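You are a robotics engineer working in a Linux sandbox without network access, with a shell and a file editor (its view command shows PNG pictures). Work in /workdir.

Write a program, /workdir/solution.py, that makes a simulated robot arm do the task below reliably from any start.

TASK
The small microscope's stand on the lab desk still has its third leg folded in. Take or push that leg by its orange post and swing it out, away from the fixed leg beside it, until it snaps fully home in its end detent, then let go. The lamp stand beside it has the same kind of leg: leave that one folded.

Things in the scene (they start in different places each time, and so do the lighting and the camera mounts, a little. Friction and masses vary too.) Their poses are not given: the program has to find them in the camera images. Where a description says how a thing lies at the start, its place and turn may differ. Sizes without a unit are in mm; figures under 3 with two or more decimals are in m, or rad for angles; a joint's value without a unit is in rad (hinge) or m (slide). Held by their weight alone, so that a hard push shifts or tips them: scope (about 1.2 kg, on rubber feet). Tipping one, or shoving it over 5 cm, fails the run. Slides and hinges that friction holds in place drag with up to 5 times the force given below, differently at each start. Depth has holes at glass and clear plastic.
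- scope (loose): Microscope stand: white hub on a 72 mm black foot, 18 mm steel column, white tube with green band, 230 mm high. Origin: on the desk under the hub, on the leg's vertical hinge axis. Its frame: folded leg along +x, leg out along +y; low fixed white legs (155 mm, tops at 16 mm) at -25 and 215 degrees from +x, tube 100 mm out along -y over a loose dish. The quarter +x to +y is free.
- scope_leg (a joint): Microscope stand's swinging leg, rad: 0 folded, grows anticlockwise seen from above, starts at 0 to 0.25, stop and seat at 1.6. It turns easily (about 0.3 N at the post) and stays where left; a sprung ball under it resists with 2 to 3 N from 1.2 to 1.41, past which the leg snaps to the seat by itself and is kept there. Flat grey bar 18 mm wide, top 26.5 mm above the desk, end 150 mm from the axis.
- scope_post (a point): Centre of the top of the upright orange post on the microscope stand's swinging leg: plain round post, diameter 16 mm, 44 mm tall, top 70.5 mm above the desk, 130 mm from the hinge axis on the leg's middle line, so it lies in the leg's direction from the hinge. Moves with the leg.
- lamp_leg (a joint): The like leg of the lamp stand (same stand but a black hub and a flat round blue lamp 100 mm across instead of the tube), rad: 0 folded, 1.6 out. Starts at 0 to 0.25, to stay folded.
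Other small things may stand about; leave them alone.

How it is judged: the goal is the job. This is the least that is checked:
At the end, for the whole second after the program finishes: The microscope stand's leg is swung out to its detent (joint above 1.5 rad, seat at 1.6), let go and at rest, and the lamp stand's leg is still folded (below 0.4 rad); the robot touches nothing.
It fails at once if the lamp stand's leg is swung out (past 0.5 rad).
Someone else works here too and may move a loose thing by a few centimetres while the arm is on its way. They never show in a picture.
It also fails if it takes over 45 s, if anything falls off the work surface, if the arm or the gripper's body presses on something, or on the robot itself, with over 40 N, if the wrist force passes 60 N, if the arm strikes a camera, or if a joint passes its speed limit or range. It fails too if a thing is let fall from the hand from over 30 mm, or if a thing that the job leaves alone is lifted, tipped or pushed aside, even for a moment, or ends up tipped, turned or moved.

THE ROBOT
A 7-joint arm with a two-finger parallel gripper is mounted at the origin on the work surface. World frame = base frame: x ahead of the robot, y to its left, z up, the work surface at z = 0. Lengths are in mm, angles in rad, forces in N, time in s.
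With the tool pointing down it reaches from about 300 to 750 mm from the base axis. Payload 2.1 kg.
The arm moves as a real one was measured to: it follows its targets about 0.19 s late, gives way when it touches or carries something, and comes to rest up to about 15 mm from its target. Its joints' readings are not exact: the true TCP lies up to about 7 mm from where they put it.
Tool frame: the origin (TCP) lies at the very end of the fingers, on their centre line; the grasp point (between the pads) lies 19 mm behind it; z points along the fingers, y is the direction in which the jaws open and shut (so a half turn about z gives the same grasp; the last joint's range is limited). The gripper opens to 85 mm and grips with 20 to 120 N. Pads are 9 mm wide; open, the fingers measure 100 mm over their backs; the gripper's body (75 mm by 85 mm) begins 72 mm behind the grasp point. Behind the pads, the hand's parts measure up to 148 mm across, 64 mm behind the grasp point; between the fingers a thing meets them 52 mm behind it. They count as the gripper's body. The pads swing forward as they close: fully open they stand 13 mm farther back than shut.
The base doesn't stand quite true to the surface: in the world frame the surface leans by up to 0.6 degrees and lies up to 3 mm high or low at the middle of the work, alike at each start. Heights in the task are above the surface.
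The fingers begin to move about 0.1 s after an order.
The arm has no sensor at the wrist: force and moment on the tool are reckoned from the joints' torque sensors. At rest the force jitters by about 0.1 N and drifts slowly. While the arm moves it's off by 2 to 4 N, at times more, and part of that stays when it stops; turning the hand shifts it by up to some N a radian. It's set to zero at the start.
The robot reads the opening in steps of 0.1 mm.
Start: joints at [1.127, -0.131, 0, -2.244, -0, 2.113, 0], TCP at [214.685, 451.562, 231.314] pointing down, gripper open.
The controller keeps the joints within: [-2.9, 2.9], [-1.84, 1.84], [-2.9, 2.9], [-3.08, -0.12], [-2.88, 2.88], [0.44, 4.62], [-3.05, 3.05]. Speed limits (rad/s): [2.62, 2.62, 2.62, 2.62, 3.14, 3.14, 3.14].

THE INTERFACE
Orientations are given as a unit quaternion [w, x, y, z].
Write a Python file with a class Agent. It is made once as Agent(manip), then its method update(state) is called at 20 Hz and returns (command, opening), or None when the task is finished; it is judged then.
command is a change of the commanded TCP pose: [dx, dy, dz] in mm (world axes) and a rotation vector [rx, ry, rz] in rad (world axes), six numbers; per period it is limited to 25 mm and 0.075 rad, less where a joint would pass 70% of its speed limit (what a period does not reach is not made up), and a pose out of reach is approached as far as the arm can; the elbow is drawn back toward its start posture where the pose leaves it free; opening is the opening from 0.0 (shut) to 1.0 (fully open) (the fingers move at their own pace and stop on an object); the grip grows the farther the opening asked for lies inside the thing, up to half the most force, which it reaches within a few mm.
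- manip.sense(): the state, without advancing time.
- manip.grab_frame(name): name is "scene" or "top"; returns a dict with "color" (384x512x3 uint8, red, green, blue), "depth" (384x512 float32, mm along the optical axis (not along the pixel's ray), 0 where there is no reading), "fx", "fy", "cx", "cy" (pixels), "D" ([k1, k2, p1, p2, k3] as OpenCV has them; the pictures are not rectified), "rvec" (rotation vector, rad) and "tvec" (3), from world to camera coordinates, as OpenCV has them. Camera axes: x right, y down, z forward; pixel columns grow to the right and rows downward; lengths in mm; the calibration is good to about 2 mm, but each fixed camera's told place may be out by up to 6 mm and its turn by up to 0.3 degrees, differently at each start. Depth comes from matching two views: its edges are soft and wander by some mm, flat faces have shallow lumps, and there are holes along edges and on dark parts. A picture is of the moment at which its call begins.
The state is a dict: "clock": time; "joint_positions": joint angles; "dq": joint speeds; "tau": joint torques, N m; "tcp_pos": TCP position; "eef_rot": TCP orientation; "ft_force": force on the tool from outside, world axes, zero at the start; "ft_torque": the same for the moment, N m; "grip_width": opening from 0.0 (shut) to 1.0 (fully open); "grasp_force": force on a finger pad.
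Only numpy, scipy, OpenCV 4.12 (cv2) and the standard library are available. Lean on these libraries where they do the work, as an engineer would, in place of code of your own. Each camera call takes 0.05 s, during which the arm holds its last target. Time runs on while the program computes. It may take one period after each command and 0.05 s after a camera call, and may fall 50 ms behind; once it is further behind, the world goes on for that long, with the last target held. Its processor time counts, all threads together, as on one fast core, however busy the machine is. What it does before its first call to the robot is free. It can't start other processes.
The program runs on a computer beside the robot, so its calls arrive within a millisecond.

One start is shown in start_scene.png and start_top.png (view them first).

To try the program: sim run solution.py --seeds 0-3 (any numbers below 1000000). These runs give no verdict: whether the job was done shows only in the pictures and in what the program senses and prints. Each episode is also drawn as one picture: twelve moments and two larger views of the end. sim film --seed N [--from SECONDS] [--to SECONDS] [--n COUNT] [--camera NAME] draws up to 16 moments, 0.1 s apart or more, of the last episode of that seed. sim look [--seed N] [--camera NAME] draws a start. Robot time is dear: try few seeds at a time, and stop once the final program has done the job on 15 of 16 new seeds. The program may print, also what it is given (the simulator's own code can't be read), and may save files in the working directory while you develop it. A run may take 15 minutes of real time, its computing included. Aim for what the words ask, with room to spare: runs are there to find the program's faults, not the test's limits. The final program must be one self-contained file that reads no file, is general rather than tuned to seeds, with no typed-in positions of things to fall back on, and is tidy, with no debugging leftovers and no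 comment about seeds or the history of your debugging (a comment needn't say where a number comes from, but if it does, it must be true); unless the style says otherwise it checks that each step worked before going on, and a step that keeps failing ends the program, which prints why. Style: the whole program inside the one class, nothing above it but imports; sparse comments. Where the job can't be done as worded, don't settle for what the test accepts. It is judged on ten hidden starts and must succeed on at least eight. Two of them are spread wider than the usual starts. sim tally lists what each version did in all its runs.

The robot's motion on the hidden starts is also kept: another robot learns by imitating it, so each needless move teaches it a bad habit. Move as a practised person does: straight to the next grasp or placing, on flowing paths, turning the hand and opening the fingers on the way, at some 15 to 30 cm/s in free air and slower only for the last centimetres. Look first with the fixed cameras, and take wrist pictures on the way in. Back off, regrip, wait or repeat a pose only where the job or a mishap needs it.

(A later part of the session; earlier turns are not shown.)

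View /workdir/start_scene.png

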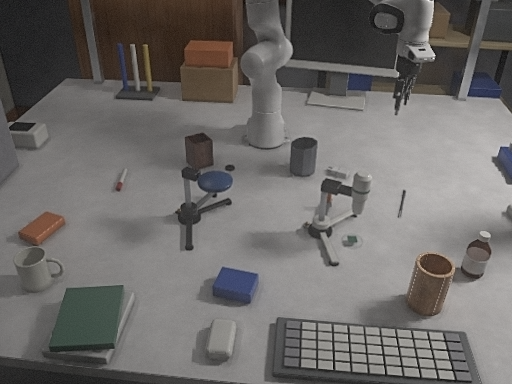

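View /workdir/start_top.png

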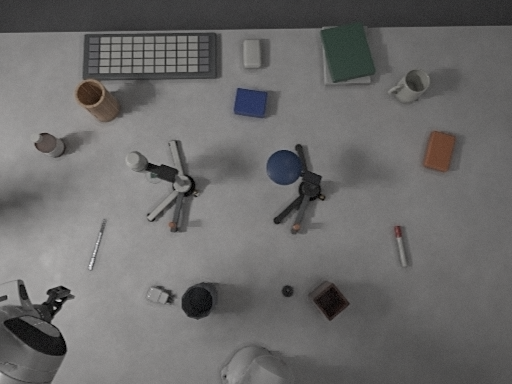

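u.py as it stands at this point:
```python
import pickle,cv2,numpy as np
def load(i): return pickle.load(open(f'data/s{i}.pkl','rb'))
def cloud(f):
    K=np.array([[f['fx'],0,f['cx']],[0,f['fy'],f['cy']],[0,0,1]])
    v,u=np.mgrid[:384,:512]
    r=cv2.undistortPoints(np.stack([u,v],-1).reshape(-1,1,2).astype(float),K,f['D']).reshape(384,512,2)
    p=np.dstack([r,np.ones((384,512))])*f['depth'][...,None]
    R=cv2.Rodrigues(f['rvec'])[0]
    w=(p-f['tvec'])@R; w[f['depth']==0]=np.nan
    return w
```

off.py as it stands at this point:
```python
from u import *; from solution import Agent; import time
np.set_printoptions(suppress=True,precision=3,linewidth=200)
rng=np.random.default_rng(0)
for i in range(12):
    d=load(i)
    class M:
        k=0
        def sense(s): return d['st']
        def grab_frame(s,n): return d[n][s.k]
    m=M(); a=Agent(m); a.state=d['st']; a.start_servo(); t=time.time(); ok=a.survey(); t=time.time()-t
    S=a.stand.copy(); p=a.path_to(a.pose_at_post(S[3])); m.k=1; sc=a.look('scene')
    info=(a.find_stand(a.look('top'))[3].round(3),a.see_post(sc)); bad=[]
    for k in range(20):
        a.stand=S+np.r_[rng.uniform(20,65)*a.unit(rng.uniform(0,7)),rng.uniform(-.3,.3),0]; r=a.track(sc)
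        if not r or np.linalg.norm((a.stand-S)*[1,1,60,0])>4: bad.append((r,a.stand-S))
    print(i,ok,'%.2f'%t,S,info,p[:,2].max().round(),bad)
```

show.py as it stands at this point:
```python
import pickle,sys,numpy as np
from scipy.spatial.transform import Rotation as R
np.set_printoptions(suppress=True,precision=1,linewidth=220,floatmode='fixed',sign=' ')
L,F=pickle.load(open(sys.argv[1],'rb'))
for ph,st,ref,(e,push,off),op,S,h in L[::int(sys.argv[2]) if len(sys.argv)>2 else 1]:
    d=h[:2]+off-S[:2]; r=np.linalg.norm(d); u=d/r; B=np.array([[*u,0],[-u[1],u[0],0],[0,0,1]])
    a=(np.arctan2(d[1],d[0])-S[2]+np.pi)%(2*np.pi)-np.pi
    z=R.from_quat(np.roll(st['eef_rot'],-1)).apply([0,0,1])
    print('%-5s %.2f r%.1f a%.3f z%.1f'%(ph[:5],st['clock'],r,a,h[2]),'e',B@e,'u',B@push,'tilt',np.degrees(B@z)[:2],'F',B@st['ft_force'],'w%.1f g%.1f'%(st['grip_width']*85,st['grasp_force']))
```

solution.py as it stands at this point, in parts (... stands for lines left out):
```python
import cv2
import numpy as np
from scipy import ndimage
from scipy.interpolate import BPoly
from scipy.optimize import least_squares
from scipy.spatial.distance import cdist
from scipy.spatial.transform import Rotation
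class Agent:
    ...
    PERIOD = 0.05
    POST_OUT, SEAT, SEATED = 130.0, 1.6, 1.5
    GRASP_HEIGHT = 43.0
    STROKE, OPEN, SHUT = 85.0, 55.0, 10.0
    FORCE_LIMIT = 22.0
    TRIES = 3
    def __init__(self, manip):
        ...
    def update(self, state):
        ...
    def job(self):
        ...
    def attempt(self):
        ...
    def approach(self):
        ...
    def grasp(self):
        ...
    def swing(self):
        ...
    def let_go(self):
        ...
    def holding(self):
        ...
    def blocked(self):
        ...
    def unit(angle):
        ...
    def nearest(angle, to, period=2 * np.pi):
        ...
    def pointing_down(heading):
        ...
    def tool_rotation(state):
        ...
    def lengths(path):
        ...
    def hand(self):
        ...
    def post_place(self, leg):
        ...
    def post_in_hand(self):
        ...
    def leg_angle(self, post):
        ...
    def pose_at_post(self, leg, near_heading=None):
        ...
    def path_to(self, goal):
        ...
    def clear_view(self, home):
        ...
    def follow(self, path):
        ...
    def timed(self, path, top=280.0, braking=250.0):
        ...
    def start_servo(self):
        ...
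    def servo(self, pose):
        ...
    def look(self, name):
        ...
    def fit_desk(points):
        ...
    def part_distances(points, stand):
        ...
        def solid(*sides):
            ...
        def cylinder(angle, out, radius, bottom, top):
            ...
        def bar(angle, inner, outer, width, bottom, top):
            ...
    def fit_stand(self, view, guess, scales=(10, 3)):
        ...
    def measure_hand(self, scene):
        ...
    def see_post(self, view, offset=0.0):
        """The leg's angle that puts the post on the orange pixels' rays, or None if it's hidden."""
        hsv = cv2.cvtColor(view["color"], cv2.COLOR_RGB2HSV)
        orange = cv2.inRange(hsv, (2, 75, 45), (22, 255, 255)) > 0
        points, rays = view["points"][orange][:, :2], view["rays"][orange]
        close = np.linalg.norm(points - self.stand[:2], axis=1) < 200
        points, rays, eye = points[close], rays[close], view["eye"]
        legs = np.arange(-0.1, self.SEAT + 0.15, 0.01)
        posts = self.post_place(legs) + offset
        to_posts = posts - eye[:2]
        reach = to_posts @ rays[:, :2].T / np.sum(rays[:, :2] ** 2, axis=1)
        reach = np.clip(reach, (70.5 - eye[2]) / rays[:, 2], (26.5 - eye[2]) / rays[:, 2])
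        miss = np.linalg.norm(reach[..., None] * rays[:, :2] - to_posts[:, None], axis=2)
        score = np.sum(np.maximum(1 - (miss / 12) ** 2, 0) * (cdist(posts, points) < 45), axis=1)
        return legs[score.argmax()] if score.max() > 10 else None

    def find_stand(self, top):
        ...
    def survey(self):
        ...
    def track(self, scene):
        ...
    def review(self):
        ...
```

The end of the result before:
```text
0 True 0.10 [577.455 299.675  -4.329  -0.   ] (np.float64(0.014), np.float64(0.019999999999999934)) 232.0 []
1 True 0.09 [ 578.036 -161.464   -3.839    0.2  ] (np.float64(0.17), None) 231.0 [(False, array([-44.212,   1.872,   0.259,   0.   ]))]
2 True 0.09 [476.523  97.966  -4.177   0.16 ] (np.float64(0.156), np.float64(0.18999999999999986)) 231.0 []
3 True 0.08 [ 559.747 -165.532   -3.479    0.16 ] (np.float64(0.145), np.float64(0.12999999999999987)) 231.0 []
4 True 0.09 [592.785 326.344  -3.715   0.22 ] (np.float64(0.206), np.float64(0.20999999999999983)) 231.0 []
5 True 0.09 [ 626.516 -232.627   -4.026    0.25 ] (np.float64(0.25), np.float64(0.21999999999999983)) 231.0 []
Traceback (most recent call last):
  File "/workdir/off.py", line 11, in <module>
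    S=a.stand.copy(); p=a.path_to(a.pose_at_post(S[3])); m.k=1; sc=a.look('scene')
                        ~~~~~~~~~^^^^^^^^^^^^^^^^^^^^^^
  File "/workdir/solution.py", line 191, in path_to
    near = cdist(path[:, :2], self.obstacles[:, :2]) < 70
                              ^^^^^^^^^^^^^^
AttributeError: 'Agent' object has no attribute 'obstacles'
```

```bash
cd /workdir; cat > col.py <<'E'
from u import *; from solution import Agent
np.set_printoptions(suppress=True,precision=2,linewidth=200)
for i in range(12):
    d=load(i)
    class M:
        def sense(s): return d['st']
        def grab_frame(s,n): return d[n][0]
    a=Agent(M()); v=a.look('top'); a.stand=a.find_stand(v); c=v['color'].astype(float)
    grey=np.median(c[::8,::8][abs(v['points'][::8,::8,2])<4],axis=0)
    r=np.linalg.norm(v['points'][...,:2]-a.post_place(a.stand[3]),axis=2)
    n=c/grey; w=(n[...,0]-n[...,2])/(n[...,0]+.1)
    o=np.argsort(-w[r<20]); print(i,grey,c[r<20][o[:15]].mean(0),w[r<20][o[[0,10,20,30,40]]],'bg',np.sort(w[(r>25)&(r<80)])[[-1,-10]])
E
python col.py
```

```text
0 [118. 117. 112.] [112.27  86.67  73.47] [0.32 0.27 0.22 0.2  0.15] bg [0.15 0.08]
1 [117. 117. 115.] [103.27  80.6   70.4 ] [0.31 0.27 0.21 0.18 0.15] bg [0.09 0.03]
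2 [117. 116. 116.] [97.   76.   66.27] [0.3  0.27 0.23 0.17 0.14] bg [0.02 0.02]
3 [115. 115. 110.] [109.13  85.8   75.53] [0.3  0.24 0.19 0.17 0.14] bg [0.07 0.04]
4 [120. 116. 115.] [104.73  77.8   68.87] [0.33 0.27 0.23 0.19 0.15] bg [0.14 0.06]
5 [116. 117. 114.] [96.33 73.8  64.67] [0.31 0.27 0.22 0.19 0.15] bg [0.07 0.02]
6 [113. 113. 112.] [99.2  79.73 71.13] [0.27 0.24 0.19 0.15 0.11] bg [0.04 0.02]
7 [118.  117.  114.5] [104.13  80.47  68.8 ] [0.31 0.27 0.24 0.22 0.19] bg [0.09 0.03]
8 [119. 118. 113.] [113.2   88.47  75.  ] [0.29 0.26 0.24 0.17 0.13] bg [0.16 0.06]
9 [116. 114. 108.] [107.    81.33  69.47] [0.31 0.26 0.22 0.19 0.15] bg [0.13 0.05]
10 [117. 115. 111.] [114.07  89.8   80.13] [0.26 0.22 0.19 0.14 0.11] bg [0.04 0.02]
11 [118. 117. 112.] [96.13 72.73 62.73] [0.33 0.26 0.24 0.19 0.15] bg [0.07 0.04]
```

```bash
cd /workdir; python - <<'E'
s=open('solution.py').read()
a=s.index('        hsv = cv2.cvtColor'); b=s.index('        legs = np.arange')
s=s[:a]+'''        points, eye = view["points"], view["eye"]
        close = np.hypot(points[..., 0] - self.stand[0], points[..., 1] - self.stand[1]) < 200
        points, rays, color = points[close], view["rays"][close], view["color"][close]
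        red, green, blue = (color / np.median(color, axis=0)).T
        orange = (blue < 0.84 * red) & (green < 0.9 * red) & (red > 0.4)
        points, rays = points[orange, :2], rays[orange]
'''+s[b:]
s=s.replace('score.max() > 10','score.max() > 8')
open('solution.py','w').write(s)
E
python off.py; cat solution.py wrap.txt > dev.py; sim run dev.py --seeds 0-1;python show.py data/r_15221.pkl 2; python show.py data/r_06460.pkl 2
```

```text
0 True 0.11 [577.455 299.675  -4.329   0.02 ] (np.float64(0.014), np.float64(0.00999999999999994)) 232.0 []
1 True 0.10 [ 578.036 -161.464   -3.839    0.19 ] (np.float64(0.17), None) 231.0 []
2 True 0.10 [476.523  97.966  -4.177   0.18 ] (np.float64(0.156), np.float64(0.16999999999999985)) 231.0 []
3 True 0.10 [ 559.747 -165.532   -3.479    0.16 ] (np.float64(0.145), np.float64(0.11999999999999988)) 231.0 []
4 True 0.10 [592.785 326.344  -3.715   0.23 ] (np.float64(0.206), np.float64(0.19999999999999982)) 231.0 []
5 True 0.09 [ 626.516 -232.627   -4.026    0.25 ] (np.float64(0.25), np.float64(0.20999999999999983)) 231.0 []
6 True 0.10 [508.735 250.002  -3.613   0.24 ] (np.float64(0.248), np.float64(0.21999999999999983)) 231.0 []
7 True 0.09 [ 629.747 -281.082   -4.181    0.11 ] (np.float64(0.088), np.float64(0.0999999999999999)) 232.0 []
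8 True 0.09 [595.553 273.95   -3.592   0.05 ] (np.float64(0.041), np.float64(0.049999999999999906)) 231.0 []
9 True 0.09 [ 669.386 -220.595   -4.048    0.21 ] (np.float64(0.185), np.float64(0.18999999999999986)) 232.0 []
10 True 0.10 [637.419 186.721  -4.098   0.16 ] (np.float64(0.159), None) 231.0 []
11 True 0.10 [650.83  265.989  -4.369   0.08 ] (np.float64(0.075), np.float64(0.0799999999999999)) 232.0 []
seed 0: ran (14.8 s)
  peaks (forces smoothed over 0.04 s; joint_speed as a share of its limit): {'wrist_N': 18.07, 'joint_speed': 0.43}
  printed:
    fit - top 0.1 [590.586 301.447  -4.329   0.018] 23ms
    fit - scn 0.1 [577.517 299.802  -4.313   0.006] 25ms
      post top 0.019999999999999934 None
      hand [-6.973  1.627]
    fit approach scn 1.35 [577.348 299.592  -4.319   0.029] 23ms
      hand [-9.07   3.344]
    fit approach scn 2.1 [577.448 299.783  -4.316   0.021] 21ms
      hand [-7.174  2.832]
    fit approach scn 2.9 [578.049 299.083  -4.315   0.028] 22ms
      hand [-6.761  4.875]
    fit review scn 4.95 [577.781 301.067  -4.32    0.024] 21ms
      post top 0.019999999999999934 None
    Attempt failed: the hand did not get to the post.
      hand [-7.424  6.631]
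    fit approach scn 5.1 [578.03  299.883  -4.311   0.026] 21ms
      hand [-7.829  7.15 ]
    fit approach scn 5.35 [578.306 299.063  -4.314   0.023] 26ms
      hand [-7.096  1.481]
    fit approach scn 6.15 [577.395 299.311  -4.311   0.017] 23ms
      hand [-6.752  1.432]
    fit review scn 9.95 [583.124 297.849  -4.29    1.457] 32ms
      post top None 1.495
      post scn 1.469999999999999 1.495
    Attempt failed: the leg was not found in its detent.
      hand [-6.357  0.654]
    fit approach scn 10.1 [582.591 297.713  -4.288   1.437] 22ms
      hand [-4.618  0.536]
    fit approach scn 10.3 [582.236 299.032  -4.296   1.463] 18ms
      hand [-6.71  -1.326]
    fit approach scn 11.1 [582.799 297.58   -4.29    1.434] 19ms
      hand [-6.577  0.376]
    fit review scn 13.45 [578.965 297.139  -4.336   1.569] 22ms
      post top None 1.609
      post scn 1.5399999999999991 1.609
    The leg is in its detent, at 1.54 rad.
    data/r_15221.pkl
seed 1: ran (21.35 s, 0.05 s of it while the program computed)
  peaks (forces smoothed over 0.04 s; joint_speed as a share of its limit): {'wrist_N': 10.6, 'joint_speed': 0.5}
  printed:
    fit - top 0.1 [ 575.212 -155.198   -3.839    0.182] 27ms
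    fit - scn 0.15 [ 578.874 -161.579   -3.868    0.941] 94ms
      post top 0.18999999999999986 None
      hand [2.667 5.064]
    fit approach scn 2.15 [ 578.278 -161.615   -3.882   -1.627] 27ms
      hand [2.453 0.003]
    fit approach scn 2.75 [ 577.345 -160.188   -3.884    0.13 ] 24ms
      hand [0.434 0.509]
    fit approach scn 3.55 [ 577.875 -161.518   -3.882    0.159] 21ms
      hand [1.484 1.499]
    fit review scn 5.8 [ 589.28  -171.578   -3.839    0.961] 26ms
      post top None None
      post scn None None
    Attempt failed: the post slipped from the fingers.
    fit review top 9.0 [ 586.19  -165.814   -3.801    0.142] 23ms
    fit review scn 9.0 [ 589.862 -172.118   -3.832    0.059] 25ms
      post top 0.1599999999999999 None
      hand [2.531 3.005]
    fit approach scn 11.05 [ 590.219 -171.228   -3.836    0.279] 23ms
      hand [1.879 2.173]
    fit approach scn 11.65 [ 589.609 -171.458   -3.855    0.138] 23ms
      hand [0.413 0.046]
    fit approach scn 12.45 [ 589.992 -170.446   -3.844    0.191] 21ms
      hand [1.927 1.345]
    fit review scn 16.5 [ 589.722 -160.038   -3.38    13.757] 31ms
      post top None 1.183
      post scn 1.2199999999999993 1.183
    Attempt failed: the leg was not found in its detent.
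      hand [3.343 0.739]
    fit approach scn 16.65 [ 588.813 -159.003   -3.388    1.193] 22ms
      hand [ 3.436 -0.066]
    fit approach scn 16.85 [ 589.788 -159.543   -3.377    1.194] 25ms
      hand [ 3.36  -1.149]
    fit approach scn 17.65 [ 589.547 -159.381   -3.386    1.205] 26ms
      hand [3.836 2.214]
    fit review scn 20.0 [ 591.581 -158.915   -3.346    1.522] 26ms
      post top None 1.538
      post scn 1.599999999999999 1.538
    The leg is in its detent, at 1.60 rad.
    data/r_06460.pkl
seed 0 drawn, picture: /workdir/pics/film_16_0.png
seed 1 drawn, picture: /workdir/pics/film_16_1.png
2 run
appro 0.00 r398.9 a0.799 z231.4 e [-0.0  0.0 -0.0] u [-0.0  0.0 -0.0] tilt [ 0.0 -0.0] F [ 0.0  0.0  0.0] w84.9 g0.0
appro 0.20 r398.9 a0.799 z231.4 e [-1.0 -0.3  0.0] u [-3.2 -1.0  0.1] tilt [ 0.0 -0.0] F [ 0.5  0.2 -0.3] w84.9 g0.0
appro 0.30 r397.3 a0.799 z231.4 e [-2.4 -1.3  0.1] u [-5.1 -3.5  0.3] tilt [ 0.0 -0.0] F [ 1.5  2.1  0.3] w84.9 g0.0
appro 0.40 r391.3 a0.800 z231.1 e [-2.7 -3.4  0.5] u [-4.4 -8.1  1.3] tilt [ 0.1  0.0] F [ 1.6  0.7  0.2] w84.9 g0.0
appro 0.50 r380.0 a0.794 z231.4 e [-2.2 -4.6  0.2] u [-2.7 -7.8 -0.4] tilt [ 0.1 -0.1] F [ 1.2  1.2 -1.1] w84.9 g0.0
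appro 0.60 r363.8 a0.777 z232.9 e [-0.6 -2.8 -1.3] u [ 0.8 -1.9 -3.7] tilt [ 0.2 -0.4] F [ 0.5  1.2 -0.2] w84.9 g0.0
appro 0.70 r345.3 a0.757 z232.9 e [ 1.0 -1.4 -1.3] u [ 2.8 -1.6 -1.3] tilt [ 0.1 -0.5] F [ 0.6  0.1 -0.5] w84.9 g0.0
appro 0.80 r327.1 a0.743 z229.9 e [ 1.0 -3.1  1.2] u [ 0.8 -7.6  5.1] tilt [ 0.1 -0.4] F [-0.2 -0.1 -0.7] w84.9 g0.0
appro 0.90 r309.4 a0.723 z228.3 e [ 0.0 -3.8  2.2] u [-1.1 -5.8  3.2] tilt [ 0.1 -0.4] F [-0.4 -0.0 -1.8] w84.9 g0.0
appro 1.00 r290.3 a0.691 z230.4 e [ 0.3 -1.5 -1.0] u [ 1.3  0.4 -6.0] tilt [-0.1 -0.6] F [ 0.1  0.5 -0.9] w84.9 g0.0
appro 1.10 r269.5 a0.658 z231.2 e [ 2.4 -0.4 -3.2] u [ 6.5 -0.8 -6.1] tilt [-0.3 -0.8] F [-1.3 -0.3  0.2] w83.8 g0.0
appro 1.20 r249.4 a0.638 z225.7 e [ 4.0 -4.1  0.2] u [  7.5 -12.2   5.5] tilt [-0.5 -0.4] F [-2.7 -0.2 -0.7] w81.1 g0.0
appro 1.30 r234.2 a0.603 z219.7 e [ 2.0 -5.1  2.5] u [ 1.0 -6.7  3.8] tilt [-0.7 -0.1] F [-1.5  2.2 -1.1] w78.4 g0.0
appro 1.45 r212.8 a0.508 z221.4 e [ 0.6  0.9 -3.3] u [ -1.3   7.4 -12.4] tilt [-0.6 -0.3] F [-2.8  0.7 -0.4] w75.8 g0.0
appro 1.55 r197.2 a0.461 z218.4 e [ 0.4  0.3 -5.2] u [ 2.2 -4.6 -7.0] tilt [-0.5 -0.4] F [-1.9 -0.6  1.0] w72.6 g0.0
appro 1.65 r177.6 a0.460 z205.1 e [  4.3 -10.2   1.5] u [  4.6 -20.0  10.8] tilt [-0.4  0.4] F [-3.9 -0.0 -2.5] w70.0 g0.0
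appro 1.75 r160.6 a0.405 z194.9 e [  7.2 -11.3   3.0] u [ 12.2 -13.2   2.4] tilt [-0.3  0.7] F [-3.9  2.7 -3.5] w67.2 g0.0
appro 1.85 r150.5 a0.265 z192.1 e [ 5.8  0.2 -5.5] u [  5.4  11.3 -17.4] tilt [-0.4 -0.2] F [-6.0 -0.0  0.8] w64.2 g0.0
appro 1.95 r145.8 a0.185 z180.8 e [ 1.0  1.7 -8.2] u [ -2.8  -0.4 -11.9] tilt [-0.4 -0.4] F [-3.7 -2.0  2.5] w60.9 g0.0
appro 2.05 r142.0 a0.184 z155.2 e [ 2.4 -7.8  6.6] u [  6.8 -18.8  18.0] tilt [-0.5  0.3] F [-5.6  1.4  0.0] w57.4 g0.0
appro 2.20 r128.6 a0.130 z122.1 e [ 7.8 -6.2 10.0] u [17.4 -5.9 15.0] tilt [-0.7  1.2] F [-4.4  2.5 -2.3] w55.1 g0.0
appro 2.30 r127.5 a0.047 z114.9 e [ 6.5  1.5  0.8] u [  6.3  10.2 -11.1] tilt [-0.6  0.7] F [-5.6  0.5 -0.1] w55.1 g0.0
appro 2.40 r132.9 a0.016 z107.0 e [-0.6  3.4 -6.9] u [ -7.9   4.6 -15.9] tilt [-0.4 -0.2] F [-5.2  0.2  1.8] w55.1 g0.0
appro 2.50 r133.8 a0.050 z86.7 e [-2.5 -2.5 -0.5] u [ -1.8 -12.6  10.8] tilt [-0.4 -0.2] F [-4.9  1.5 -0.3] w55.1 g0.0
appro 2.60 r125.7 a0.090 z63.9 e [ 4.7 -8.4 10.5] u [ 12.3 -15.5  18.0] tilt [-0.9  0.8] F [-5.8  2.9 -3.5] w55.1 g0.0
appro 2.70 r120.6 a0.044 z56.5 e [ 9.8 -2.7  8.5] u [ 18.7   5.1   7.2] tilt [-1.1  0.9] F [-7.5  2.9 -3.4] w55.1 g0.0
appro 2.80 r126.2 a-0.017 z60.1 e [ 3.9  5.1 -2.2] u [  0.2  11.3 -13.0] tilt [-0.6  0.1] F [-8.2  0.4  0.1] w55.1 g0.0
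appro 2.95 r136.1 a0.022 z52.0 e [-6.4 -1.4 -0.2] u [ -9.8 -12.5  11.4] tilt [-0.1 -0.0] F [-4.8  0.6  1.9] w55.1 g0.0
appro 3.05 r131.3 a0.073 z41.0 e [-1.8 -7.7  8.8] u [  7.7 -19.4  18.0] tilt [-0.3  0.7] F [-5.7  2.2 -3.8] w55.1 g0.0
appro 3.15 r124.0 a0.021 z43.3 e [ 5.8 -0.7  5.5] u [ 18.0   8.2   4.1] tilt [-0.3  0.4] F [-7.8  2.9 -3.6] w55.1 g0.0
appro 3.25 r127.2 a-0.058 z54.1 e [ 2.4  9.7 -5.8] u [ -1.5  19.5 -16.9] tilt [ 0.3 -0.5] F [-8.3 -1.1  1.5] w55.1 g0.0
appro 3.35 r136.8 a-0.015 z54.0 e [-6.9  4.4 -6.0] u [-17.9  -5.2  -0.4] tilt [ 0.7 -0.2] F [-6.1  0.8  2.2] w55.1 g0.0
appro 3.45 r136.9 a0.071 z42.1 e [-7.1 -6.7  5.8] u [ -1.9 -19.1  18.0] tilt [ 0.5  0.8] F [-3.7  3.7 -0.4] w55.1 g0.0
appro 3.55 r127.5 a0.063 z39.5 e [ 2.3 -5.7  8.4] u [16.4 -3.3 14.7] tilt [ 0.1  1.0] F [-5.0  4.2 -4.1] w55.1 g0.0
appro 3.65 r124.8 a-0.037 z50.1 e [ 5.0  7.4 -2.2] u [  5.6  17.1 -11.9] tilt [ 0.3 -0.2] F [-7.2  0.3 -0.9] w55.1 g0.0
appro 3.75 r133.2 a-0.044 z55.4 e [-3.5  8.3 -7.5] u [-14.3   6.4  -8.4] tilt [ 0.7 -0.6] F [-5.9 -0.0  0.0] w55.1 g0.0
appro 3.85 r138.1 a0.048 z46.2 e [-8.1 -3.7  1.7] u [-10.5 -15.0  18.0] tilt [ 0.6  0.5] F [-4.2  3.0  0.3] w55.1 g0.0
appro 3.95 r131.2 a0.086 z39.0 e [-1.5 -8.5  8.8] u [  8.5 -13.5  18.0] tilt [ 0.1  1.2] F [-4.3  4.7 -3.1] w55.1 g0.0
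appro 4.05 r124.6 a-0.002 z46.7 e [ 5.4  2.8  1.1] u [11.9 14.6 -5.0] tilt [ 0.1  0.2] F [-6.6  1.6 -2.4] w55.1 g0.0
let_g 4.15 r129.1 a-0.058 z55.3 e [ 0.4  9.4 -6.9] u [ -6.3  14.0 -10.9] tilt [ 0.6 -0.7] F [-6.5 -0.5  1.1] w55.1 g0.0
let_g 4.25 r136.3 a0.015 z50.2 e [-6.8 -3.4  1.1] u [-13.0 -12.2  14.6] tilt [ 0.7  0.1] F [-5.7  0.2  0.3] w55.1 g0.0
let_g 4.35 r133.9 a0.048 z44.6 e [ -4.9 -10.3  11.2] u [ -2.0 -18.5  18.0] tilt [ 0.4  0.7] F [-4.9  4.8 -5.4] w55.1 g0.0
let_g 4.45 r127.0 a-0.031 z55.5 e [ 2.2 -1.8  8.3] u [  9.9  10.5   7.2] tilt [ 0.2  0.4] F [-7.6  2.2 -3.4] w55.1 g0.0
let_g 4.55 r127.1 a-0.132 z75.9 e [  1.7  10.4   0.6] u [-2.2 19.1 -5.7] tilt [ 0.5 -0.3] F [-6.9 -1.7 -1.4] w55.1 g0.0
let_g 4.65 r132.2 a-0.115 z92.6 e [-3.3  7.7 -0.2] u [-11.4   5.0   2.4] tilt [ 0.8 -0.5] F [-6.7  0.1 -1.5] w55.1 g0.0
let_g 4.75 r134.0 a-0.050 z104.6 e [-4.9 -0.8  3.6] u [ -8.1 -10.1  10.8] tilt [ 0.6 -0.0] F [-6.1  2.1 -3.3] w55.1 g0.0
let_g 4.85 r130.2 a-0.035 z119.2 e [-1.1 -2.9  2.0] u [ 2.9 -2.9  0.1] tilt [ 0.4  0.4] F [-6.6  2.8 -2.8] w55.1 g0.0
appro 5.05 r131.1 a-0.117 z142.2 e [-0.6  6.2 -5.2] u [-4.6 10.0 -4.1] tilt [ 0.8 -0.4] F [-7.2  0.7  0.1] w55.1 g0.0
appro 5.20 r134.7 a-0.052 z134.6 e [-2.8 -0.6  2.3] u [-7.6 -9.3 13.4] tilt [ 0.6  0.5] F [-5.8  1.1 -0.4] w55.1 g0.0
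appro 5.30 r134.9 a-0.006 z128.3 e [-0.6 -2.2  1.2] u [-0.6 -4.9  7.2] tilt [ 0.2  1.2] F [-5.1  0.7 -2.5] w55.1 g0.0
appro 5.45 r130.1 a-0.040 z128.7 e [ 2.0  4.1 -8.8] u [  5.4  13.0 -17.2] tilt [ 0.2  0.6] F [-6.5  1.6  0.9] w55.1 g0.0
appro 5.55 r129.4 a-0.044 z120.6 e [  2.0   6.4 -13.1] u [  2.2  10.0 -18.0] tilt [ 0.4 -0.1] F [-5.5 -0.9  4.2] w55.1 g0.0
appro 5.65 r131.8 a0.031 z95.1 e [-0.7 -2.5 -0.9] u [ -5.1 -15.8  15.1] tilt [ 0.5  0.1] F [-6.4  2.5  0.9] w55.1 g0.0
appro 5.75 r133.0 a0.101 z69.0 e [ -2.8 -11.1  12.8] u [ -2.1 -19.2  18.0] tilt [ 0.3  1.1] F [-4.3  2.8 -2.7] w55.1 g0.0
appro 5.85 r130.9 a0.062 z61.6 e [-0.6 -5.8  9.5] u [ 1.2  0.9  5.9] tilt [ 0.1  1.2] F [-5.1  1.8 -2.7] w55.1 g0.0
appro 5.95 r129.4 a-0.011 z65.1 e [ 0.8  4.0 -2.6] u [  2.2  13.9 -16.4] tilt [ 0.3  0.4] F [-6.8  0.1 -0.6] w55.1 g0.0
appro 6.05 r129.4 a-0.015 z61.4 e [ 0.7  4.5 -5.1] u [ 0.4  2.4 -4.3] tilt [ 0.4 -0.2] F [-5.7  0.3  1.8] w55.1 g0.0
appro 6.20 r125.0 a0.101 z40.9 e [-1.1 -9.3 10.1] u [ -0.6 -20.0  18.0] tilt [ 0.3  0.9] F [-6.9  1.8 -1.7] w55.1 g0.0
appro 6.30 r125.3 a0.089 z38.7 e [ 0.0 -8.1 10.7] u [ 1.3 -9.3 15.6] tilt [ 0.3  1.0] F [-5.5  3.9 -3.2] w55.1 g0.0
appro 6.40 r128.2 a-0.009 z49.6 e [-1.1  4.1 -1.1] u [ -4.3  17.5 -13.0] tilt [ 0.5 -0.2] F [-6.8  1.9 -0.5] w55.1 g0.0
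appro 6.50 r130.7 a-0.045 z56.4 e [-2.6  8.6 -8.2] u [ -4.2  10.6 -12.3] tilt [ 0.8 -0.8] F [-5.8  0.3  2.2] w55.1 g0.0
grasp 6.60 r128.6 a0.040 z46.9 e [ 0.5 -2.5  1.1] u [  3.8 -20.7  17.4] tilt [ 0.4  0.4] F [-7.1  1.7  0.1] w55.1 g0.0
grasp 6.70 r127.4 a0.091 z38.3 e [ 1.8 -9.1  9.6] u [  3.1 -17.6  18.0] tilt [ 0.2  1.2] F [-5.4  2.8 -3.7] w55.1 g0.0
grasp 6.80 r130.7 a0.002 z46.0 e [-0.9  2.4  1.9] u [-6.3 15.4 -4.1] tilt [ 0.3  0.3] F [-5.0  2.4 -2.7] w41.6 g0.0
grasp 6.90 r133.9 a-0.059 z55.7 e [-4.4 10.2 -7.8] u [ -8.3  17.2 -15.4] tilt [ 0.7 -0.7] F [-4.3  2.7  0.5] w26.7 g1.5
swing 7.00 r131.9 a0.009 z50.3 e [-2.0  1.4 -2.5] u [ -1.6 -10.6   9.0] tilt [ 0.5 -0.1] F [  1.2   3.4  30.1] w12.3 g43.9
swing 7.10 r131.9 a0.014 z52.3 e [-1.9  1.1 -4.4] u [-2.3  2.9 -6.3] tilt [ 0.5 -0.4] F [-4.1  2.3  3.2] w11.2 g56.1
swing 7.20 r131.7 a0.015 z52.0 e [-1.7  2.4 -4.1] u [-4.2  4.8 -2.8] tilt [ 0.4 -0.1] F [-3.4 -1.0  8.1] w11.2 g57.2
swing 7.30 r131.7 a0.017 z51.9 e [-1.9  5.8 -4.1] u [-4.2 13.4 -5.6] tilt [ 0.3 -0.2] F [-6.3 -0.4  6.9] w11.2 g56.8
swing 7.40 r131.7 a0.040 z51.7 e [-2.4  9.2 -4.0] u [-5.3 17.9 -5.6] tilt [ 0.1 -0.1] F [-6.3 -0.4 10.4] w11.2 g57.0
swing 7.50 r131.7 a0.111 z51.6 e [-2.7  9.7 -3.9] u [-6.2 15.0 -6.2] tilt [ 0.2 -0.2] F [-4.3 -1.5 11.9] w11.2 g57.2
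swing 7.60 r131.6 a0.220 z51.6 e [-3.0  7.6 -3.9] u [-6.4 10.0 -6.5] tilt [ 0.4 -0.2] F [-4.4 -0.7  9.4] w11.2 g57.3
swing 7.70 r131.5 a0.335 z51.5 e [-3.2  6.1 -3.9] u [-6.4  9.6 -6.6] tilt [ 0.5 -0.1] F [-1.9  0.3  8.5] w11.2 g57.5
swing 7.80 r131.5 a0.441 z51.4 e [-3.5  6.7 -3.9] u [-6.7 12.6 -6.6] tilt [ 0.6 -0.0] F [-0.6  1.6 10.2] w11.2 g57.7
swing 7.90 r131.6 a0.547 z51.3 e [-3.7  7.5 -3.8] u [-7.1 13.2 -6.6] tilt [ 0.6  0.0] F [  1.1   0.3  11.2] w11.2 g58.0
swing 8.00 r131.7 a0.668 z51.2 e [-3.9  6.6 -3.8] u [-7.5  9.7 -6.5] tilt [ 0.7  0.0] F [  3.5   0.8  12.1] w11.2 g58.2
swing 8.10 r131.9 a0.797 z51.2 e [-4.0  4.8 -3.8] u [-7.5  6.3 -6.7] tilt [ 0.8  0.0] F [  3.9   0.3  11.1] w11.2 g58.3
swing 8.20 r132.1 a0.920 z51.1 e [-4.2  3.9 -3.8] u [-7.7  6.3 -6.7] tilt [ 0.9  0.1] F [  5.9   1.3  12.9] w11.2 g58.5
swing 8.30 r132.3 a1.034 z51.1 e [-4.4  4.1 -3.8] u [-8.0  7.4 -6.8] tilt [ 1.0  0.2] F [  7.1   0.6  12.9] w11.2 g58.8
swing 8.40 r132.6 a1.151 z51.0 e [-4.6  3.4 -3.8] u [-8.5  4.8 -7.0] tilt [ 1.2  0.2] F [ 9.1 -0.6 13.6] w11.2 g59.0
swing 8.50 r133.0 a1.273 z51.1 e [-4.8  1.0 -3.9] u [-8.6 -0.7 -7.3] tilt [ 1.3  0.1] F [ 6.2 -2.3 10.7] w11.2 g58.5
swing 8.60 r130.2 a1.373 z50.8 e [-1.6 -0.3 -3.7] u [-0.6 -0.6 -6.7] tilt [ 0.8 -0.1] F [  6.7   1.5  11.6] w11.2 g58.5
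swing 8.70 r130.4 a1.446 z50.3 e [-1.5 -0.3 -3.2] u [-4.1  1.3 -6.4] tilt [ 0.8 -0.1] F [ 5.4 -0.1 12.3] w11.2 g58.3
swing 8.80 r130.7 a1.499 z50.3 e [-1.4 -0.1 -3.2] u [-3.4  1.2 -7.5] tilt [ 0.7 -0.1] F [  4.4   0.6  10.4] w11.2 g58.0
< truncated lines 182-291 >
...3  1.3] u [-5.5 20.6 -3.9] tilt [-0.2  1.2] F [ 3.0 -1.9 -0.4] w55.1 g0.0
revie 7.10 r251.7 a-0.140 z277.2 e [ 5.1  5.6 -5.4] u [  5.0   8.2 -12.2] tilt [-0.5  1.0] F [ 1.9  1.4  1.8] w55.1 g0.0
revie 7.20 r270.2 a-0.135 z277.0 e [12.8 -4.3 -4.2] u [13.6 -7.3 -2.9] tilt [-0.2  0.4] F [-1.5  4.2  1.7] w55.1 g0.0
revie 7.30 r302.1 a-0.156 z269.6 e [ 7.4 -6.3  3.0] u [ 2.0 -8.7 12.6] tilt [ 0.6  0.5] F [-0.5  3.7 -2.1] w55.1 g0.0
revie 7.40 r339.4 a-0.206 z267.4 e [-2.9  2.5  4.1] u [-12.2  13.6   4.4] tilt [ 0.1  0.9] F [ 1.9 -0.2 -0.9] w55.1 g0.0
revie 7.50 r369.1 a-0.243 z270.3 e [-5.6  9.0 -0.5] u [-7.0 17.9 -6.3] tilt [-0.9  0.8] F [ 3.6 -0.3  0.2] w55.1 g0.0
revie 7.60 r388.4 a-0.245 z270.1 e [ 2.4  4.0 -2.3] u [ 4.3  3.1 -4.1] tilt [-0.9  0.6] F [ 0.7  0.1  0.2] w55.1 g0.0
revie 7.70 r411.0 a-0.236 z264.1 e [ 7.1 -5.4  1.3] u [ 11.0 -15.3   6.7] tilt [ 0.1  0.7] F [-2.1  2.3  0.2] w55.1 g0.0
revie 7.80 r440.4 a-0.251 z260.6 e [ 5.0 -4.7  2.1] u [ 3.4 -3.0  2.4] tilt [ 0.0  0.4] F [-1.3  2.3 -0.4] w55.1 g0.0
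revie 7.90 r474.5 a-0.275 z261.6 e [-1.7  1.3 -1.5] u [-10.9   8.1  -7.1] tilt [-0.9 -0.2] F [ 1.4  0.2  0.7] w55.1 g0.0
revie 8.00 r505.0 a-0.281 z259.1 e [-4.7 -0.5 -2.0] u [-8.1 -5.8 -1.5] tilt [-1.2 -0.1] F [ 1.9  0.2 -0.1] w55.1 g0.0
revie 8.10 r525.1 a-0.280 z253.4 e [ 2.6 -6.1  0.7] u [  6.5 -12.2   3.9] tilt [-0.9  0.2] F [-0.9  1.3  0.4] w55.1 g0.0
revie 8.20 r543.9 a-0.291 z250.1 e [11.3 -4.5  1.0] u [21.3 -0.3  0.4] tilt [-0.6 -0.2] F [-1.5  1.3 -0.9] w55.1 g0.0
revie 8.30 r573.7 a-0.306 z250.1 e [ 9.0 -0.1 -2.1] u [ 7.2  3.4 -6.8] tilt [-0.6 -0.5] F [-3.0 -0.8  0.1] w55.1 g0.0
revie 8.40 r613.1 a-0.309 z247.2 e [-2.9 -2.1 -2.3] u [-18.6  -7.8  -2.2] tilt [-0.6 -0.5] F [ 1.2 -1.3  0.6] w55.1 g0.0
revie 8.50 r644.8 a-0.306 z240.0 e [-7.5 -8.1  1.9] u [ -9.4 -15.3   8.1] tilt [-0.5 -0.2] F [ 2.8  0.9 -0.2] w55.1 g0.0
revie 8.60 r660.3 a-0.311 z235.8 e [ 2.1 -8.4  3.1] u [ 14.7 -10.4   4.2] tilt [ 0.0  0.2] F [ 0.6  0.6 -1.0] w55.1 g0.0
revie 8.70 r676.2 a-0.327 z239.0 e [ 7.4 -0.5 -2.5] u [ 13.3   8.4 -11.5] tilt [ 0.5  0.1] F [-3.1 -0.5  0.1] w55.1 g0.0
revie 8.80 r701.8 a-0.335 z240.0 e [-2.4  2.9 -5.4] u [-17.8   3.3  -8.7] tilt [ 0.7 -0.1] F [-0.4 -2.0  2.7] w55.1 g0.0
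appro 8.90 r719.5 a-0.359 z230.3 e [-4.4 -9.6  8.9] u [ -5.2 -17.5  15.2] tilt [ 0.6  0.5] F [ 2.6  0.6  0.0] w55.1 g0.0
appro 9.10 r711.1 a-0.366 z225.2 e [ 7.5 -2.7  6.6] u [ 23.5   3.9   6.5] tilt [-0.0  0.8] F [-0.5  0.8 -1.6] w55.1 g0.0
appro 9.20 r710.8 a-0.378 z232.6 e [ 5.7  6.2 -1.0] u [  1.6  17.1 -10.7] tilt [ 0.5  0.0] F [-1.4 -2.7  1.0] w55.1 g0.0
appro 9.30 r719.1 a-0.374 z235.2 e [-8.4  4.0 -3.8] u [-17.9  -1.0  -6.6] tilt [ 0.7 -0.2] F [ 2.6 -3.0  1.8] w55.1 g0.0
appro 9.40 r715.1 a-0.361 z227.2 e [-15.3  -4.3   4.1] u [-21.3  -8.0  17.4] tilt [ 0.1  0.6] F [ 6.0  1.1 -0.9] w55.1 g0.0
appro 9.50 r690.7 a-0.362 z221.7 e [-7.6 -1.1  9.3] u [-0.0  7.3 17.1] tilt [-0.2  1.3] F [ 3.1  1.0 -1.0] w55.1 g0.0
appro 9.60 r658.0 a-0.381 z228.4 e [  3.4  13.6   2.3] u [ 4.4 18.3 -7.4] tilt [ 0.3  0.9] F [-0.1 -2.8 -0.5] w55.1 g0.0
appro 9.70 r632.1 a-0.383 z235.7 e [ 4.7 17.6 -5.5] u [  1.1  20.2 -14.5] tilt [ 0.6  0.2] F [ 0.8 -3.1  2.6] w55.1 g0.0
appro 9.80 r612.7 a-0.358 z230.4 e [-1.9  4.8 -0.8] u [-4.7 -4.6  3.9] tilt [ 0.2  0.6] F [ 2.3  0.4  2.0] w55.1 g0.0
appro 9.90 r590.2 a-0.333 z220.7 e [-6.4 -6.6  8.2] u [-10.1 -14.9  18.0] tilt [ 0.0  1.4] F [ 4.5  2.3 -1.9] w55.1 g0.0
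appro 10.00 r559.9 a-0.338 z223.0 e [-3.4  0.0  5.1] u [ 1.4  9.4  2.6] tilt [ 0.3  1.1] F [ 2.8 -0.4 -0.8] w55.1 g0.0
appro 10.10 r524.9 a-0.355 z231.6 e [ 3.9 13.0 -4.5] u [  5.2  18.0 -17.0] tilt [ 0.9 -0.0] F [ 0.4 -1.0  1.8] w55.1 g0.0
appro 10.20 r495.4 a-0.344 z229.8 e [ 5.9 10.6 -4.0] u [ 8.5  7.4 -0.7] tilt [ 1.1 -0.0] F [ 0.0 -1.6  0.8] w55.1 g0.0
appro 10.30 r472.8 a-0.307 z217.7 e [ 0.9 -2.9  6.7] u [  0.2 -16.0  16.7] tilt [ 0.7  1.1] F [ 1.1  0.1 -2.8] w55.1 g0.0
appro 10.40 r452.6 a-0.292 z214.7 e [-6.4 -4.9  7.9] u [-11.8  -6.9  11.0] tilt [ 0.4  1.4] F [ 2.6  1.3 -1.7] w55.1 g0.0
appro 10.50 r425.5 a-0.304 z222.8 e [-6.7  5.1 -2.2] u [ -4.9  16.4 -12.5] tilt [ 0.4  0.3] F [ 4.3 -1.5  0.1] w55.1 g0.0
appro 10.60 r388.2 a-0.298 z225.7 e [ 3.1  7.6 -7.5] u [ 17.3   9.9 -13.6] tilt [ 0.5 -0.4] F [ 1.9 -3.0  0.5] w55.1 g0.0
appro 10.70 r355.4 a-0.255 z215.2 e [ 8.7 -3.2  0.2] u [ 14.6 -14.1  10.2] tilt [ 0.8  0.0] F [-0.7  0.6 -0.2] w55.1 g0.0
appro 10.80 r339.8 a-0.218 z204.9 e [-2.9 -9.3  7.2] u [ -1.0 -16.2  16.8] tilt [ 1.2  0.4] F [ 1.1  2.4 -2.5] w55.1 g0.0
appro 10.90 r324.8 a-0.225 z208.4 e [-14.7  -0.2  -0.2] u [-7.2 -5.4  0.5] tilt [ 0.9 -0.1] F [ 4.5  1.4 -1.3] w55.1 g0.0
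appro 11.00 r301.3 a-0.246 z215.4 e [ -9.3   9.8 -13.8] u [  0.8  12.2 -13.1] tilt [ 0.2 -0.9] F [ 3.7 -0.4  1.0] w55.1 g0.0
appro 11.15 r251.8 a-0.182 z202.1 e [-0.5  1.9 -6.7] u [ 5.2 -9.4  0.9] tilt [ 0.1 -1.0] F [ 0.3  0.9  1.3] w55.1 g0.0
appro 11.25 r230.2 a-0.105 z185.2 e [-3.7 -7.3  2.7] u [ -9.0 -16.6  13.8] tilt [ 0.7 -0.2] F [ 2.3  2.0 -1.9] w55.1 g0.0
appro 11.35 r209.8 a-0.068 z176.8 e [-7.3 -4.8  1.4] u [-11.6  -3.0  -0.5] tilt [ 0.6  0.1] F [ 3.5  1.0 -2.9] w55.1 g0.0
appro 11.45 r181.5 a-0.056 z175.9 e [ -0.7   2.8 -10.0] u [  8.9  11.6 -18.0] tilt [-0.5 -0.0] F [ 2.7 -1.1  3.1] w55.1 g0.0
appro 11.55 r156.6 a0.009 z163.6 e [  6.5   0.8 -12.5] u [ 15.1  -5.0 -17.4] tilt [-1.0 -0.3] F [ 1.5 -1.7  4.3] w55.1 g0.0
appro 11.70 r148.9 a0.167 z121.0 e [ -4.2 -12.0   6.5] u [-10.3 -18.8  18.0] tilt [ 0.3  0.3] F [ 3.6  2.2 -0.7] w55.1 g0.0
appro 11.80 r148.3 a0.169 z100.3 e [-9.9 -7.4 11.3] u [-18.6  -3.4  17.9] tilt [ 1.1  0.7] F [ 5.1  2.9 -2.4] w55.1 g0.0
appro 11.90 r138.2 a0.114 z95.5 e [-3.6  3.0  0.4] u [-0.7 12.7 -6.3] tilt [ 0.5  0.7] F [ 4.1 -0.6 -0.0] w55.1 g0.0
appro 12.00 r126.3 a0.104 z91.8 e [  5.9   5.8 -10.4] u [ 17.1   6.6 -18.0] tilt [-0.5  0.0] F [ 2.4 -1.2  2.4] w55.1 g0.0
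appro 12.10 r126.0 a0.189 z74.5 e [ 5.1 -4.6 -5.7] u [  1.2 -19.6   1.3] tilt [-0.6 -0.0] F [ 1.3  0.8  1.2] w55.1 g0.0
appro 12.20 r137.7 a0.237 z50.4 e [ -7.6 -10.4   8.0] u [-13.7 -13.3  18.0] tilt [ 0.5  0.6] F [ 5.0  2.8 -1.4] w55.1 g0.0
appro 12.30 r140.3 a0.167 z40.4 e [-10.1  -1.1   9.9] u [-14.7  11.4  12.0] tilt [ 1.1  1.0] F [ 4.2  0.7 -0.4] w55.1 g0.0
appro 12.40 r129.7 a0.114 z45.7 e [ 5.4  8.7 -5.6] u [ 12.2  12.8 -16.0] tilt [ 0.1  0.5] F [ 3.6 -2.4  0.3] w55.1 g0.0
appro 12.55 r122.7 a0.235 z45.8 e [ 7.3 -6.6 -5.6] u [  1.7 -19.0  -4.5] tilt [-0.4  0.1] F [ 1.0  0.3  1.8] w55.1 g0.0
appro 12.65 r132.0 a0.297 z36.3 e [ -2.8 -15.7   2.5] u [-10.5 -23.2  14.5] tilt [ 0.3  0.4] F [ 5.0  3.1  0.2] w55.1 g0.0
appro 12.75 r134.6 a0.196 z32.6 e [-4.5 -3.4  5.5] u [-6.9  8.5  9.3] tilt [ 0.7  0.4] F [ 6.0  2.6 -1.9] w55.1 g0.0
appro 12.85 r127.9 a0.061 z38.9 e [ 1.4 13.6 -1.0] u [ 4.7 25.0 -9.2] tilt [-0.3 -0.1] F [ 4.3 -3.8  0.3] w55.1 g0.0
appro 12.95 r123.9 a0.089 z40.8 e [ 5.8  9.6 -3.1] u [10.4 -0.9 -2.6] tilt [-0.6 -0.2] F [ 3.0 -2.0  1.7] w55.1 g0.0
appro 13.05 r129.6 a0.224 z34.7 e [ 0.1 -8.2  2.9] u [ -8.7 -23.9  13.1] tilt [ 0.4  0.2] F [ 3.8  0.8 -0.3] w55.1 g0.0
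appro 13.15 r133.1 a0.233 z32.6 e [-3.4 -9.4  5.0] u [ -4.9 -11.8   8.7] tilt [ 0.7  0.2] F [ 4.8  3.7 -0.3] w55.1 g0.0
grasp 13.25 r127.6 a0.106 z38.0 e [ 2.2  7.1 -0.4] u [ 5.9 24.8 -5.9] tilt [-0.1 -0.2] F [ 2.6 -2.6  1.3] w55.1 g0.0
grasp 13.35 r126.6 a0.046 z40.4 e [ 2.6 14.8 -2.8] u [ 4.4 21.3 -2.5] tilt [-0.4 -0.5] F [ 2.8 -1.9  2.6] w49.1 g0.4
grasp 13.45 r130.0 a0.155 z35.7 e [-0.0  0.7  1.9] u [ -4.2 -19.6  11.2] tilt [ 0.3 -0.2] F [ 3.6 -1.3  1.7] w34.2 g0.0
grasp 13.55 r132.2 a0.241 z33.0 e [ -2.6 -10.6   4.6] u [ -4.1 -21.5  10.1] tilt [ 0.7 -0.0] F [ 3.6  0.9 -1.5] w19.2 g0.4
swing 13.65 r130.9 a0.180 z34.9 e [-0.9 -2.5  2.6] u [ 0.2  7.1  4.5] tilt [ 0.6 -0.1] F [ 2.9  3.7 -6.8] w13.7 g59.4
swing 13.75 r133.8 a0.106 z34.8 e [-4.0  7.8  2.7] u [-7.9 16.3  8.1] tilt [ 0.6 -0.1] F [ 3.8 -2.1 -6.4] w13.7 g59.7
swing 13.85 r134.6 a0.123 z33.8 e [-4.9  8.0  3.8] u [-6.1  8.8  8.5] tilt [ 0.8 -0.1] F [ 8.4 -4.4 -1.5] w13.7 g60.4
swing 13.95 r131.5 a0.202 z34.0 e [-1.7  2.7  3.5] u [ 0.4 -2.9  6.8] tilt [ 0.7 -0.1] F [ 4.7 -3.1 -3.2] w13.7 g60.1
swing 14.05 r129.5 a0.291 z34.0 e [-0.1 -0.7  3.5] u [ 0.9 -2.9  6.7] tilt [ 0.7 -0.1] F [ 2.9 -1.5 -2.9] w13.7 g59.9
swing 14.15 r129.4 a0.359 z33.7 e [-0.3  1.5  3.7] u [-1.3  6.1  7.1] tilt [ 0.7 -0.0] F [ 1.1 -0.6 -5.5] w13.7 g59.9
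swing 14.25 r129.5 a0.452 z33.8 e [-0.9  2.3  3.6] u [-2.6  2.9  6.3] tilt [ 0.7 -0.1] F [ 0.9  0.1 -4.9] w13.7 g59.7
swing 14.35 r132.0 a0.592 z34.0 e [-3.7 -1.9  3.2] u [-10.3  -8.2   5.5] tilt [ 0.5 -0.2] F [ 0.5 -1.1 -6.5] w13.7 g59.5
swing 14.45 r136.0 a0.717 z34.0 e [-7.9 -3.6  3.2] u [-16.3  -6.5   6.0] tilt [ 0.4 -0.2] F [ 3.9  0.6 -7.9] w13.7 g59.3
swing 14.55 r135.3 a0.806 z33.7 e [-7.3 -0.4  3.5] u [-9.1  3.1  6.2] tilt [ 0.2 -0.1] F [ 4.8  0.4 -6.5] w13.7 g59.5
swing 14.65 r130.4 a0.890 z33.7 e [-2.5  3.6  3.4] u [ 0.8  9.0  5.8] tilt [ 0.0  0.0] F [ 2.3 -1.2 -7.3] w13.7 g59.2
swing 14.75 r127.8 a1.003 z33.6 e [ 0.1  3.8  3.4] u [ 0.1  5.1  6.2] tilt [-0.1  0.0] F [-0.6 -2.1 -8.1] w13.7 g59.1
swing 14.85 r130.6 a1.138 z33.6 e [-2.7  1.1  3.4] u [-9.8 -0.8  6.2] tilt [-0.2  0.0] F [-0.4 -2.2 -6.6] w13.7 g59.0
swing 14.95 r134.7 a1.249 z33.7 e [-6.6  0.4  3.3] u [-14.4   0.9   6.1] tilt [-0.1  0.0] F [ 1.7  0.1 -7.2] w13.7 g58.9
swing 15.05 r132.7 a1.332 z33.8 e [-4.3  1.9  3.2] u [-3.2  5.0  6.1] tilt [ 0.1  0.0] F [ 3.7 -2.2 -6.9] w13.7 g59.0
swing 15.15 r127.0 a1.409 z33.9 e [ 1.8  2.0  3.2] u [ 8.1  3.6  6.5] tilt [ 0.1  0.1] F [ 1.8 -0.9 -6.7] w13.7 g58.9
swing 15.25 r125.7 a1.480 z33.7 e [ 3.5  0.6  3.4] u [ 3.9  0.7  7.5] tilt [-0.1  0.2] F [-3.6 -0.5 -6.8] w13.7 g58.9
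swing 15.35 r128.8 a1.525 z33.6 e [ 0.6  0.2  3.4] u [-3.6  2.2  8.0] tilt [-0.2  0.1] F [-2.3  0.0 -4.4] w13.7 g59.1
swing 15.45 r131.5 a1.544 z33.8 e [-1.8  1.1  3.2] u [-5.0  4.6  8.4] tilt [-0.2  0.1] F [-0.8  0.2 -6.0] w13.7 g58.9
let_g 15.55 r131.3 a1.556 z34.0 e [-1.5  1.4  3.1] u [-2.4  4.0  8.6] tilt [ 0.1  0.0] F [ 1.7 -1.3 -6.9] w13.7 g59.1
let_g 15.65 r130.3 a1.567 z34.2 e [-0.4  0.8  2.9] u [-0.2  2.6  9.0] tilt [ 0.1  0.1] F [ 2.1 -1.1 -7.1] w13.7 g59.1
let_g 15.75 r129.0 a1.583 z35.7 e [ 1.0 -0.8  1.5] u [ 3.1 -2.3  4.4] tilt [ 0.0  0.2] F [-0.2 -2.7 -0.5] w27.0 g0.0
let_g 15.85 r127.6 a1.605 z38.0 e [ 2.4 -3.4  0.4] u [ 4.4 -6.3  3.8] tilt [-0.0  0.4] F [ 0.0 -1.8 -0.7] w41.9 g0.0
let_g 15.95 r128.2 a1.604 z38.9 e [ 1.7 -3.2  4.1] u [ 1.2 -3.1 13.9] tilt [-0.0  0.4] F [ 0.5 -1.6 -1.2] w54.6 g0.0
let_g 16.05 r129.8 a1.590 z42.4 e [ 0.2 -1.3  9.9] u [-1.3  0.3 18.0] tilt [ 0.0 -0.0] F [ 0.1 -1.2 -2.0] w55.1 g0.0
let_g 16.15 r129.5 a1.590 z56.4 e [ 0.5 -1.3 10.0] u [ 2.1 -3.4 14.0] tilt [ 0.0 -0.3] F [ 0.6 -0.8 -4.3] w55.1 g0.0
let_g 16.25 r127.4 a1.620 z81.0 e [ 2.5 -5.2  1.5] u [  6.4 -13.1  -7.5] tilt [-0.1  0.0] F [-0.6 -0.9 -1.4] w55.1 g0.0
let_g 16.35 r127.1 a1.632 z104.2 e [ 2.7 -6.8 -7.2] u [  4.3 -11.7 -17.5] tilt [-0.2  0.6] F [ 0.7  0.8  0.6] w55.1 g0.0
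appro 16.45 r135.2 a1.235 z113.8 e [ 0.2  1.5  3.3] u [ 0.6  1.8  7.2] tilt [-0.2  0.9] F [-1.3  0.3  1.3] w55.1 g0.0
appro 16.70 r135.9 a1.206 z109.9 e [ 0.2  3.4  9.1] u [  1.1   3.4  14.3] tilt [-0.2 -0.2] F [ 0.6 -1.5 -0.2] w55.1 g0.0
appro 16.80 r135.2 a1.234 z116.0 e [ 0.6 -4.2 -4.2] u [ 1.8 -9.5 -4.6] tilt [-0.2  0.0] F [ 0.8 -1.2  0.2] w55.1 g0.0
appro 16.95 r132.2 a1.244 z117.3 e [  1.0  -2.7 -10.0] u [  2.3  -0.5 -18.0] tilt [-0.3  0.1] F [ 0.3 -0.6  1.6] w55.1 g0.0
appro 17.05 r130.7 a1.205 z104.3 e [ 1.3  2.2 -8.4] u [ 2.4  8.2 -7.9] tilt [-0.3 -0.2] F [-1.5 -0.4  3.5] w55.1 g0.0
appro 17.15 r130.0 a1.192 z81.2 e [ 1.0  3.8  2.1] u [  1.6   5.9  15.1] tilt [-0.3 -0.3] F [-1.7 -1.5  0.9] w55.1 g0.0
appro 17.25 r130.0 a1.196 z61.7 e [ 0.5  3.3  9.4] u [  0.7   5.2  18.0] tilt [-0.2 -0.7] F [-0.2  0.0 -1.0] w55.1 g0.0
appro 17.35 r129.9 a1.199 z55.4 e [ 0.4  2.8  5.1] u [ 1.0  4.0  0.1] tilt [-0.2 -0.9] F [-0.9  0.7 -1.9] w55.1 g0.0
appro 17.45 r129.5 a1.219 z55.9 e [ 0.7  0.2 -4.0] u [  1.8  -2.4 -14.8] tilt [-0.3 -0.4] F [-1.0 -1.1  0.9] w55.1 g0.0
appro 17.55 r129.3 a1.239 z51.4 e [ 0.8 -2.4 -5.7] u [ 1.8 -4.6 -6.6] tilt [-0.3  0.2] F [-0.9 -0.9  2.3] w55.1 g0.0
grasp 17.70 r131.0 a1.197 z32.5 e [-0.1  3.8  7.9] u [-0.5 13.3 18.0] tilt [-0.2 -0.6] F [-1.3 -1.3 -1.6] w55.1 g0.0
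grasp 17.80 r131.1 a1.186 z28.4 e [-0.5  5.0 10.3] u [-0.3  8.3 16.5] tilt [-0.2 -0.9] F [-0.6 -3.2  0.4] w55.1 g0.0
grasp 17.90 r129.5 a1.261 z36.1 e [ 0.8 -5.1  1.8] u [  3.2 -19.1  -5.6] tilt [-0.3  0.2] F [ 0.1 -0.1 -0.2] w41.6 g0.0
grasp 18.00 r128.9 a1.294 z42.0 e [ 0.9 -9.5 -4.5] u [  2.5 -13.4  -7.6] tilt [-0.4  0.8] F [-0.7 -0.3  0.7] w26.7 g0.5
swing 18.10 r129.6 a1.218 z36.7 e [ 0.5  0.3  0.6] u [  0.3  12.8  11.8] tilt [-0.3 -0.0] F [  0.8   0.2  20.3] w12.5 g51.2
swing 18.20 r128.8 a1.229 z38.7 e [ 1.2 -0.9 -1.5] u [ 5.3 -5.9 -4.2] tilt [-0.4  0.3] F [ 1.0  0.5 -0.4] w12.0 g56.7
swing 18.30 r128.5 a1.240 z40.3 e [ 1.5 -1.0 -3.2] u [ 3.6 -0.4 -3.4] tilt [-0.4  0.1] F [ 0.3  0.6 -2.5] w12.0 g57.1
swing 18.40 r129.2 a1.235 z37.9 e [ 0.7  3.2 -0.8] u [ 0.6  9.7  2.5] tilt [-0.3 -0.0] F [-1.5 -1.0  8.7] w12.0 g58.2
swing 18.50 r128.9 a1.275 z39.4 e [ 0.7  4.4 -2.2] u [ 1.4  7.6 -4.1] tilt [-0.3  0.3] F [ 0.3 -2.9 -1.8] w12.0 g56.9
swing 18.60 r128.4 a1.341 z39.0 e [ 1.0  3.9 -1.8] u [ 2.6  5.1 -1.4] tilt [-0.2  0.3] F [-0.1 -1.6 -0.4] w12.0 g57.0
swing 18.70 r128.9 a1.427 z39.0 e [ 0.5  0.8 -1.7] u [ 0.8 -1.3 -3.6] tilt [-0.2  0.3] F [-1.0 -1.7  0.7] w12.0 g57.0
swing 18.80 r129.4 a1.490 z38.8 e [ 0.1 -0.4 -1.6] u [ 0.8 -0.5 -2.7] tilt [-0.2  0.3] F [-0.7  0.6  2.2] w12.0 g57.3
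swing 18.90 r129.6 a1.529 z38.9 e [ 0.0 -0.2 -1.6] u [ 1.1  1.2 -3.3] tilt [-0.2  0.4] F [ 1.3 -0.3  3.1] w12.0 g57.2
let_g 19.00 r129.8 a1.552 z38.9 e [-0.0  0.1 -1.6] u [ 0.9  1.1 -3.6] tilt [-0.1  0.5] F [ 0.8  0.0  3.0] w12.0 g57.1
let_g 19.10 r130.0 a1.569 z38.9 e [-0.1 -0.3 -1.6] u [ 0.8 -0.1 -3.8] tilt [-0.1  0.4] F [ 0.4 -0.2  2.8] w12.0 g57.2
let_g 19.20 r129.3 a1.575 z37.6 e [ 0.6 -0.2 -0.2] u [ 3.3  1.1  0.4] tilt [-0.1  0.4] F [-0.7  0.3  1.4] w25.5 g0.0
let_g 19.30 r127.9 a1.568 z35.0 e [ 2.0  1.1  2.8] u [ 5.4  3.8  6.8] tilt [-0.3  0.1] F [-1.3  1.3 -0.6] w40.4 g0.0
let_g 19.40 r128.1 a1.573 z35.3 e [ 1.9  0.7  5.2] u [ 2.9  0.1  9.6] tilt [-0.3  0.1] F [-0.6  1.3 -1.0] w54.4 g0.0
let_g 19.50 r129.2 a1.601 z40.3 e [ 0.7 -2.8  6.8] u [ 0.2 -8.4 12.4] tilt [-0.2  0.3] F [-0.7 -0.1 -0.6] w55.1 g0.0
let_g 19.60 r130.0 a1.614 z50.7 e [-0.1 -4.5  8.5] u [-0.5 -7.6 15.0] tilt [-0.2  0.2] F [-1.4  0.7 -1.5] w55.1 g0.0
let_g 19.70 r130.1 a1.602 z68.3 e [-0.1 -2.8  6.4] u [ 0.1 -2.3  6.6] tilt [-0.1  0.1] F [-0.1 -0.3 -2.1] w55.1 g0.0
let_g 19.80 r130.4 a1.594 z91.6 e [-0.4 -1.8 -1.3] u [ -1.0  -3.1 -10.5] tilt [ 0.0  0.1] F [-1.5  1.1 -1.0] w55.1 g0.0
let_g 19.90 r131.0 a1.602 z110.7 e [-1.1 -2.9 -7.4] u [ -2.4  -7.0 -15.4] tilt [ 0.2  0.5] F [-1.7  1.3  1.8] w55.1 g0.0
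```

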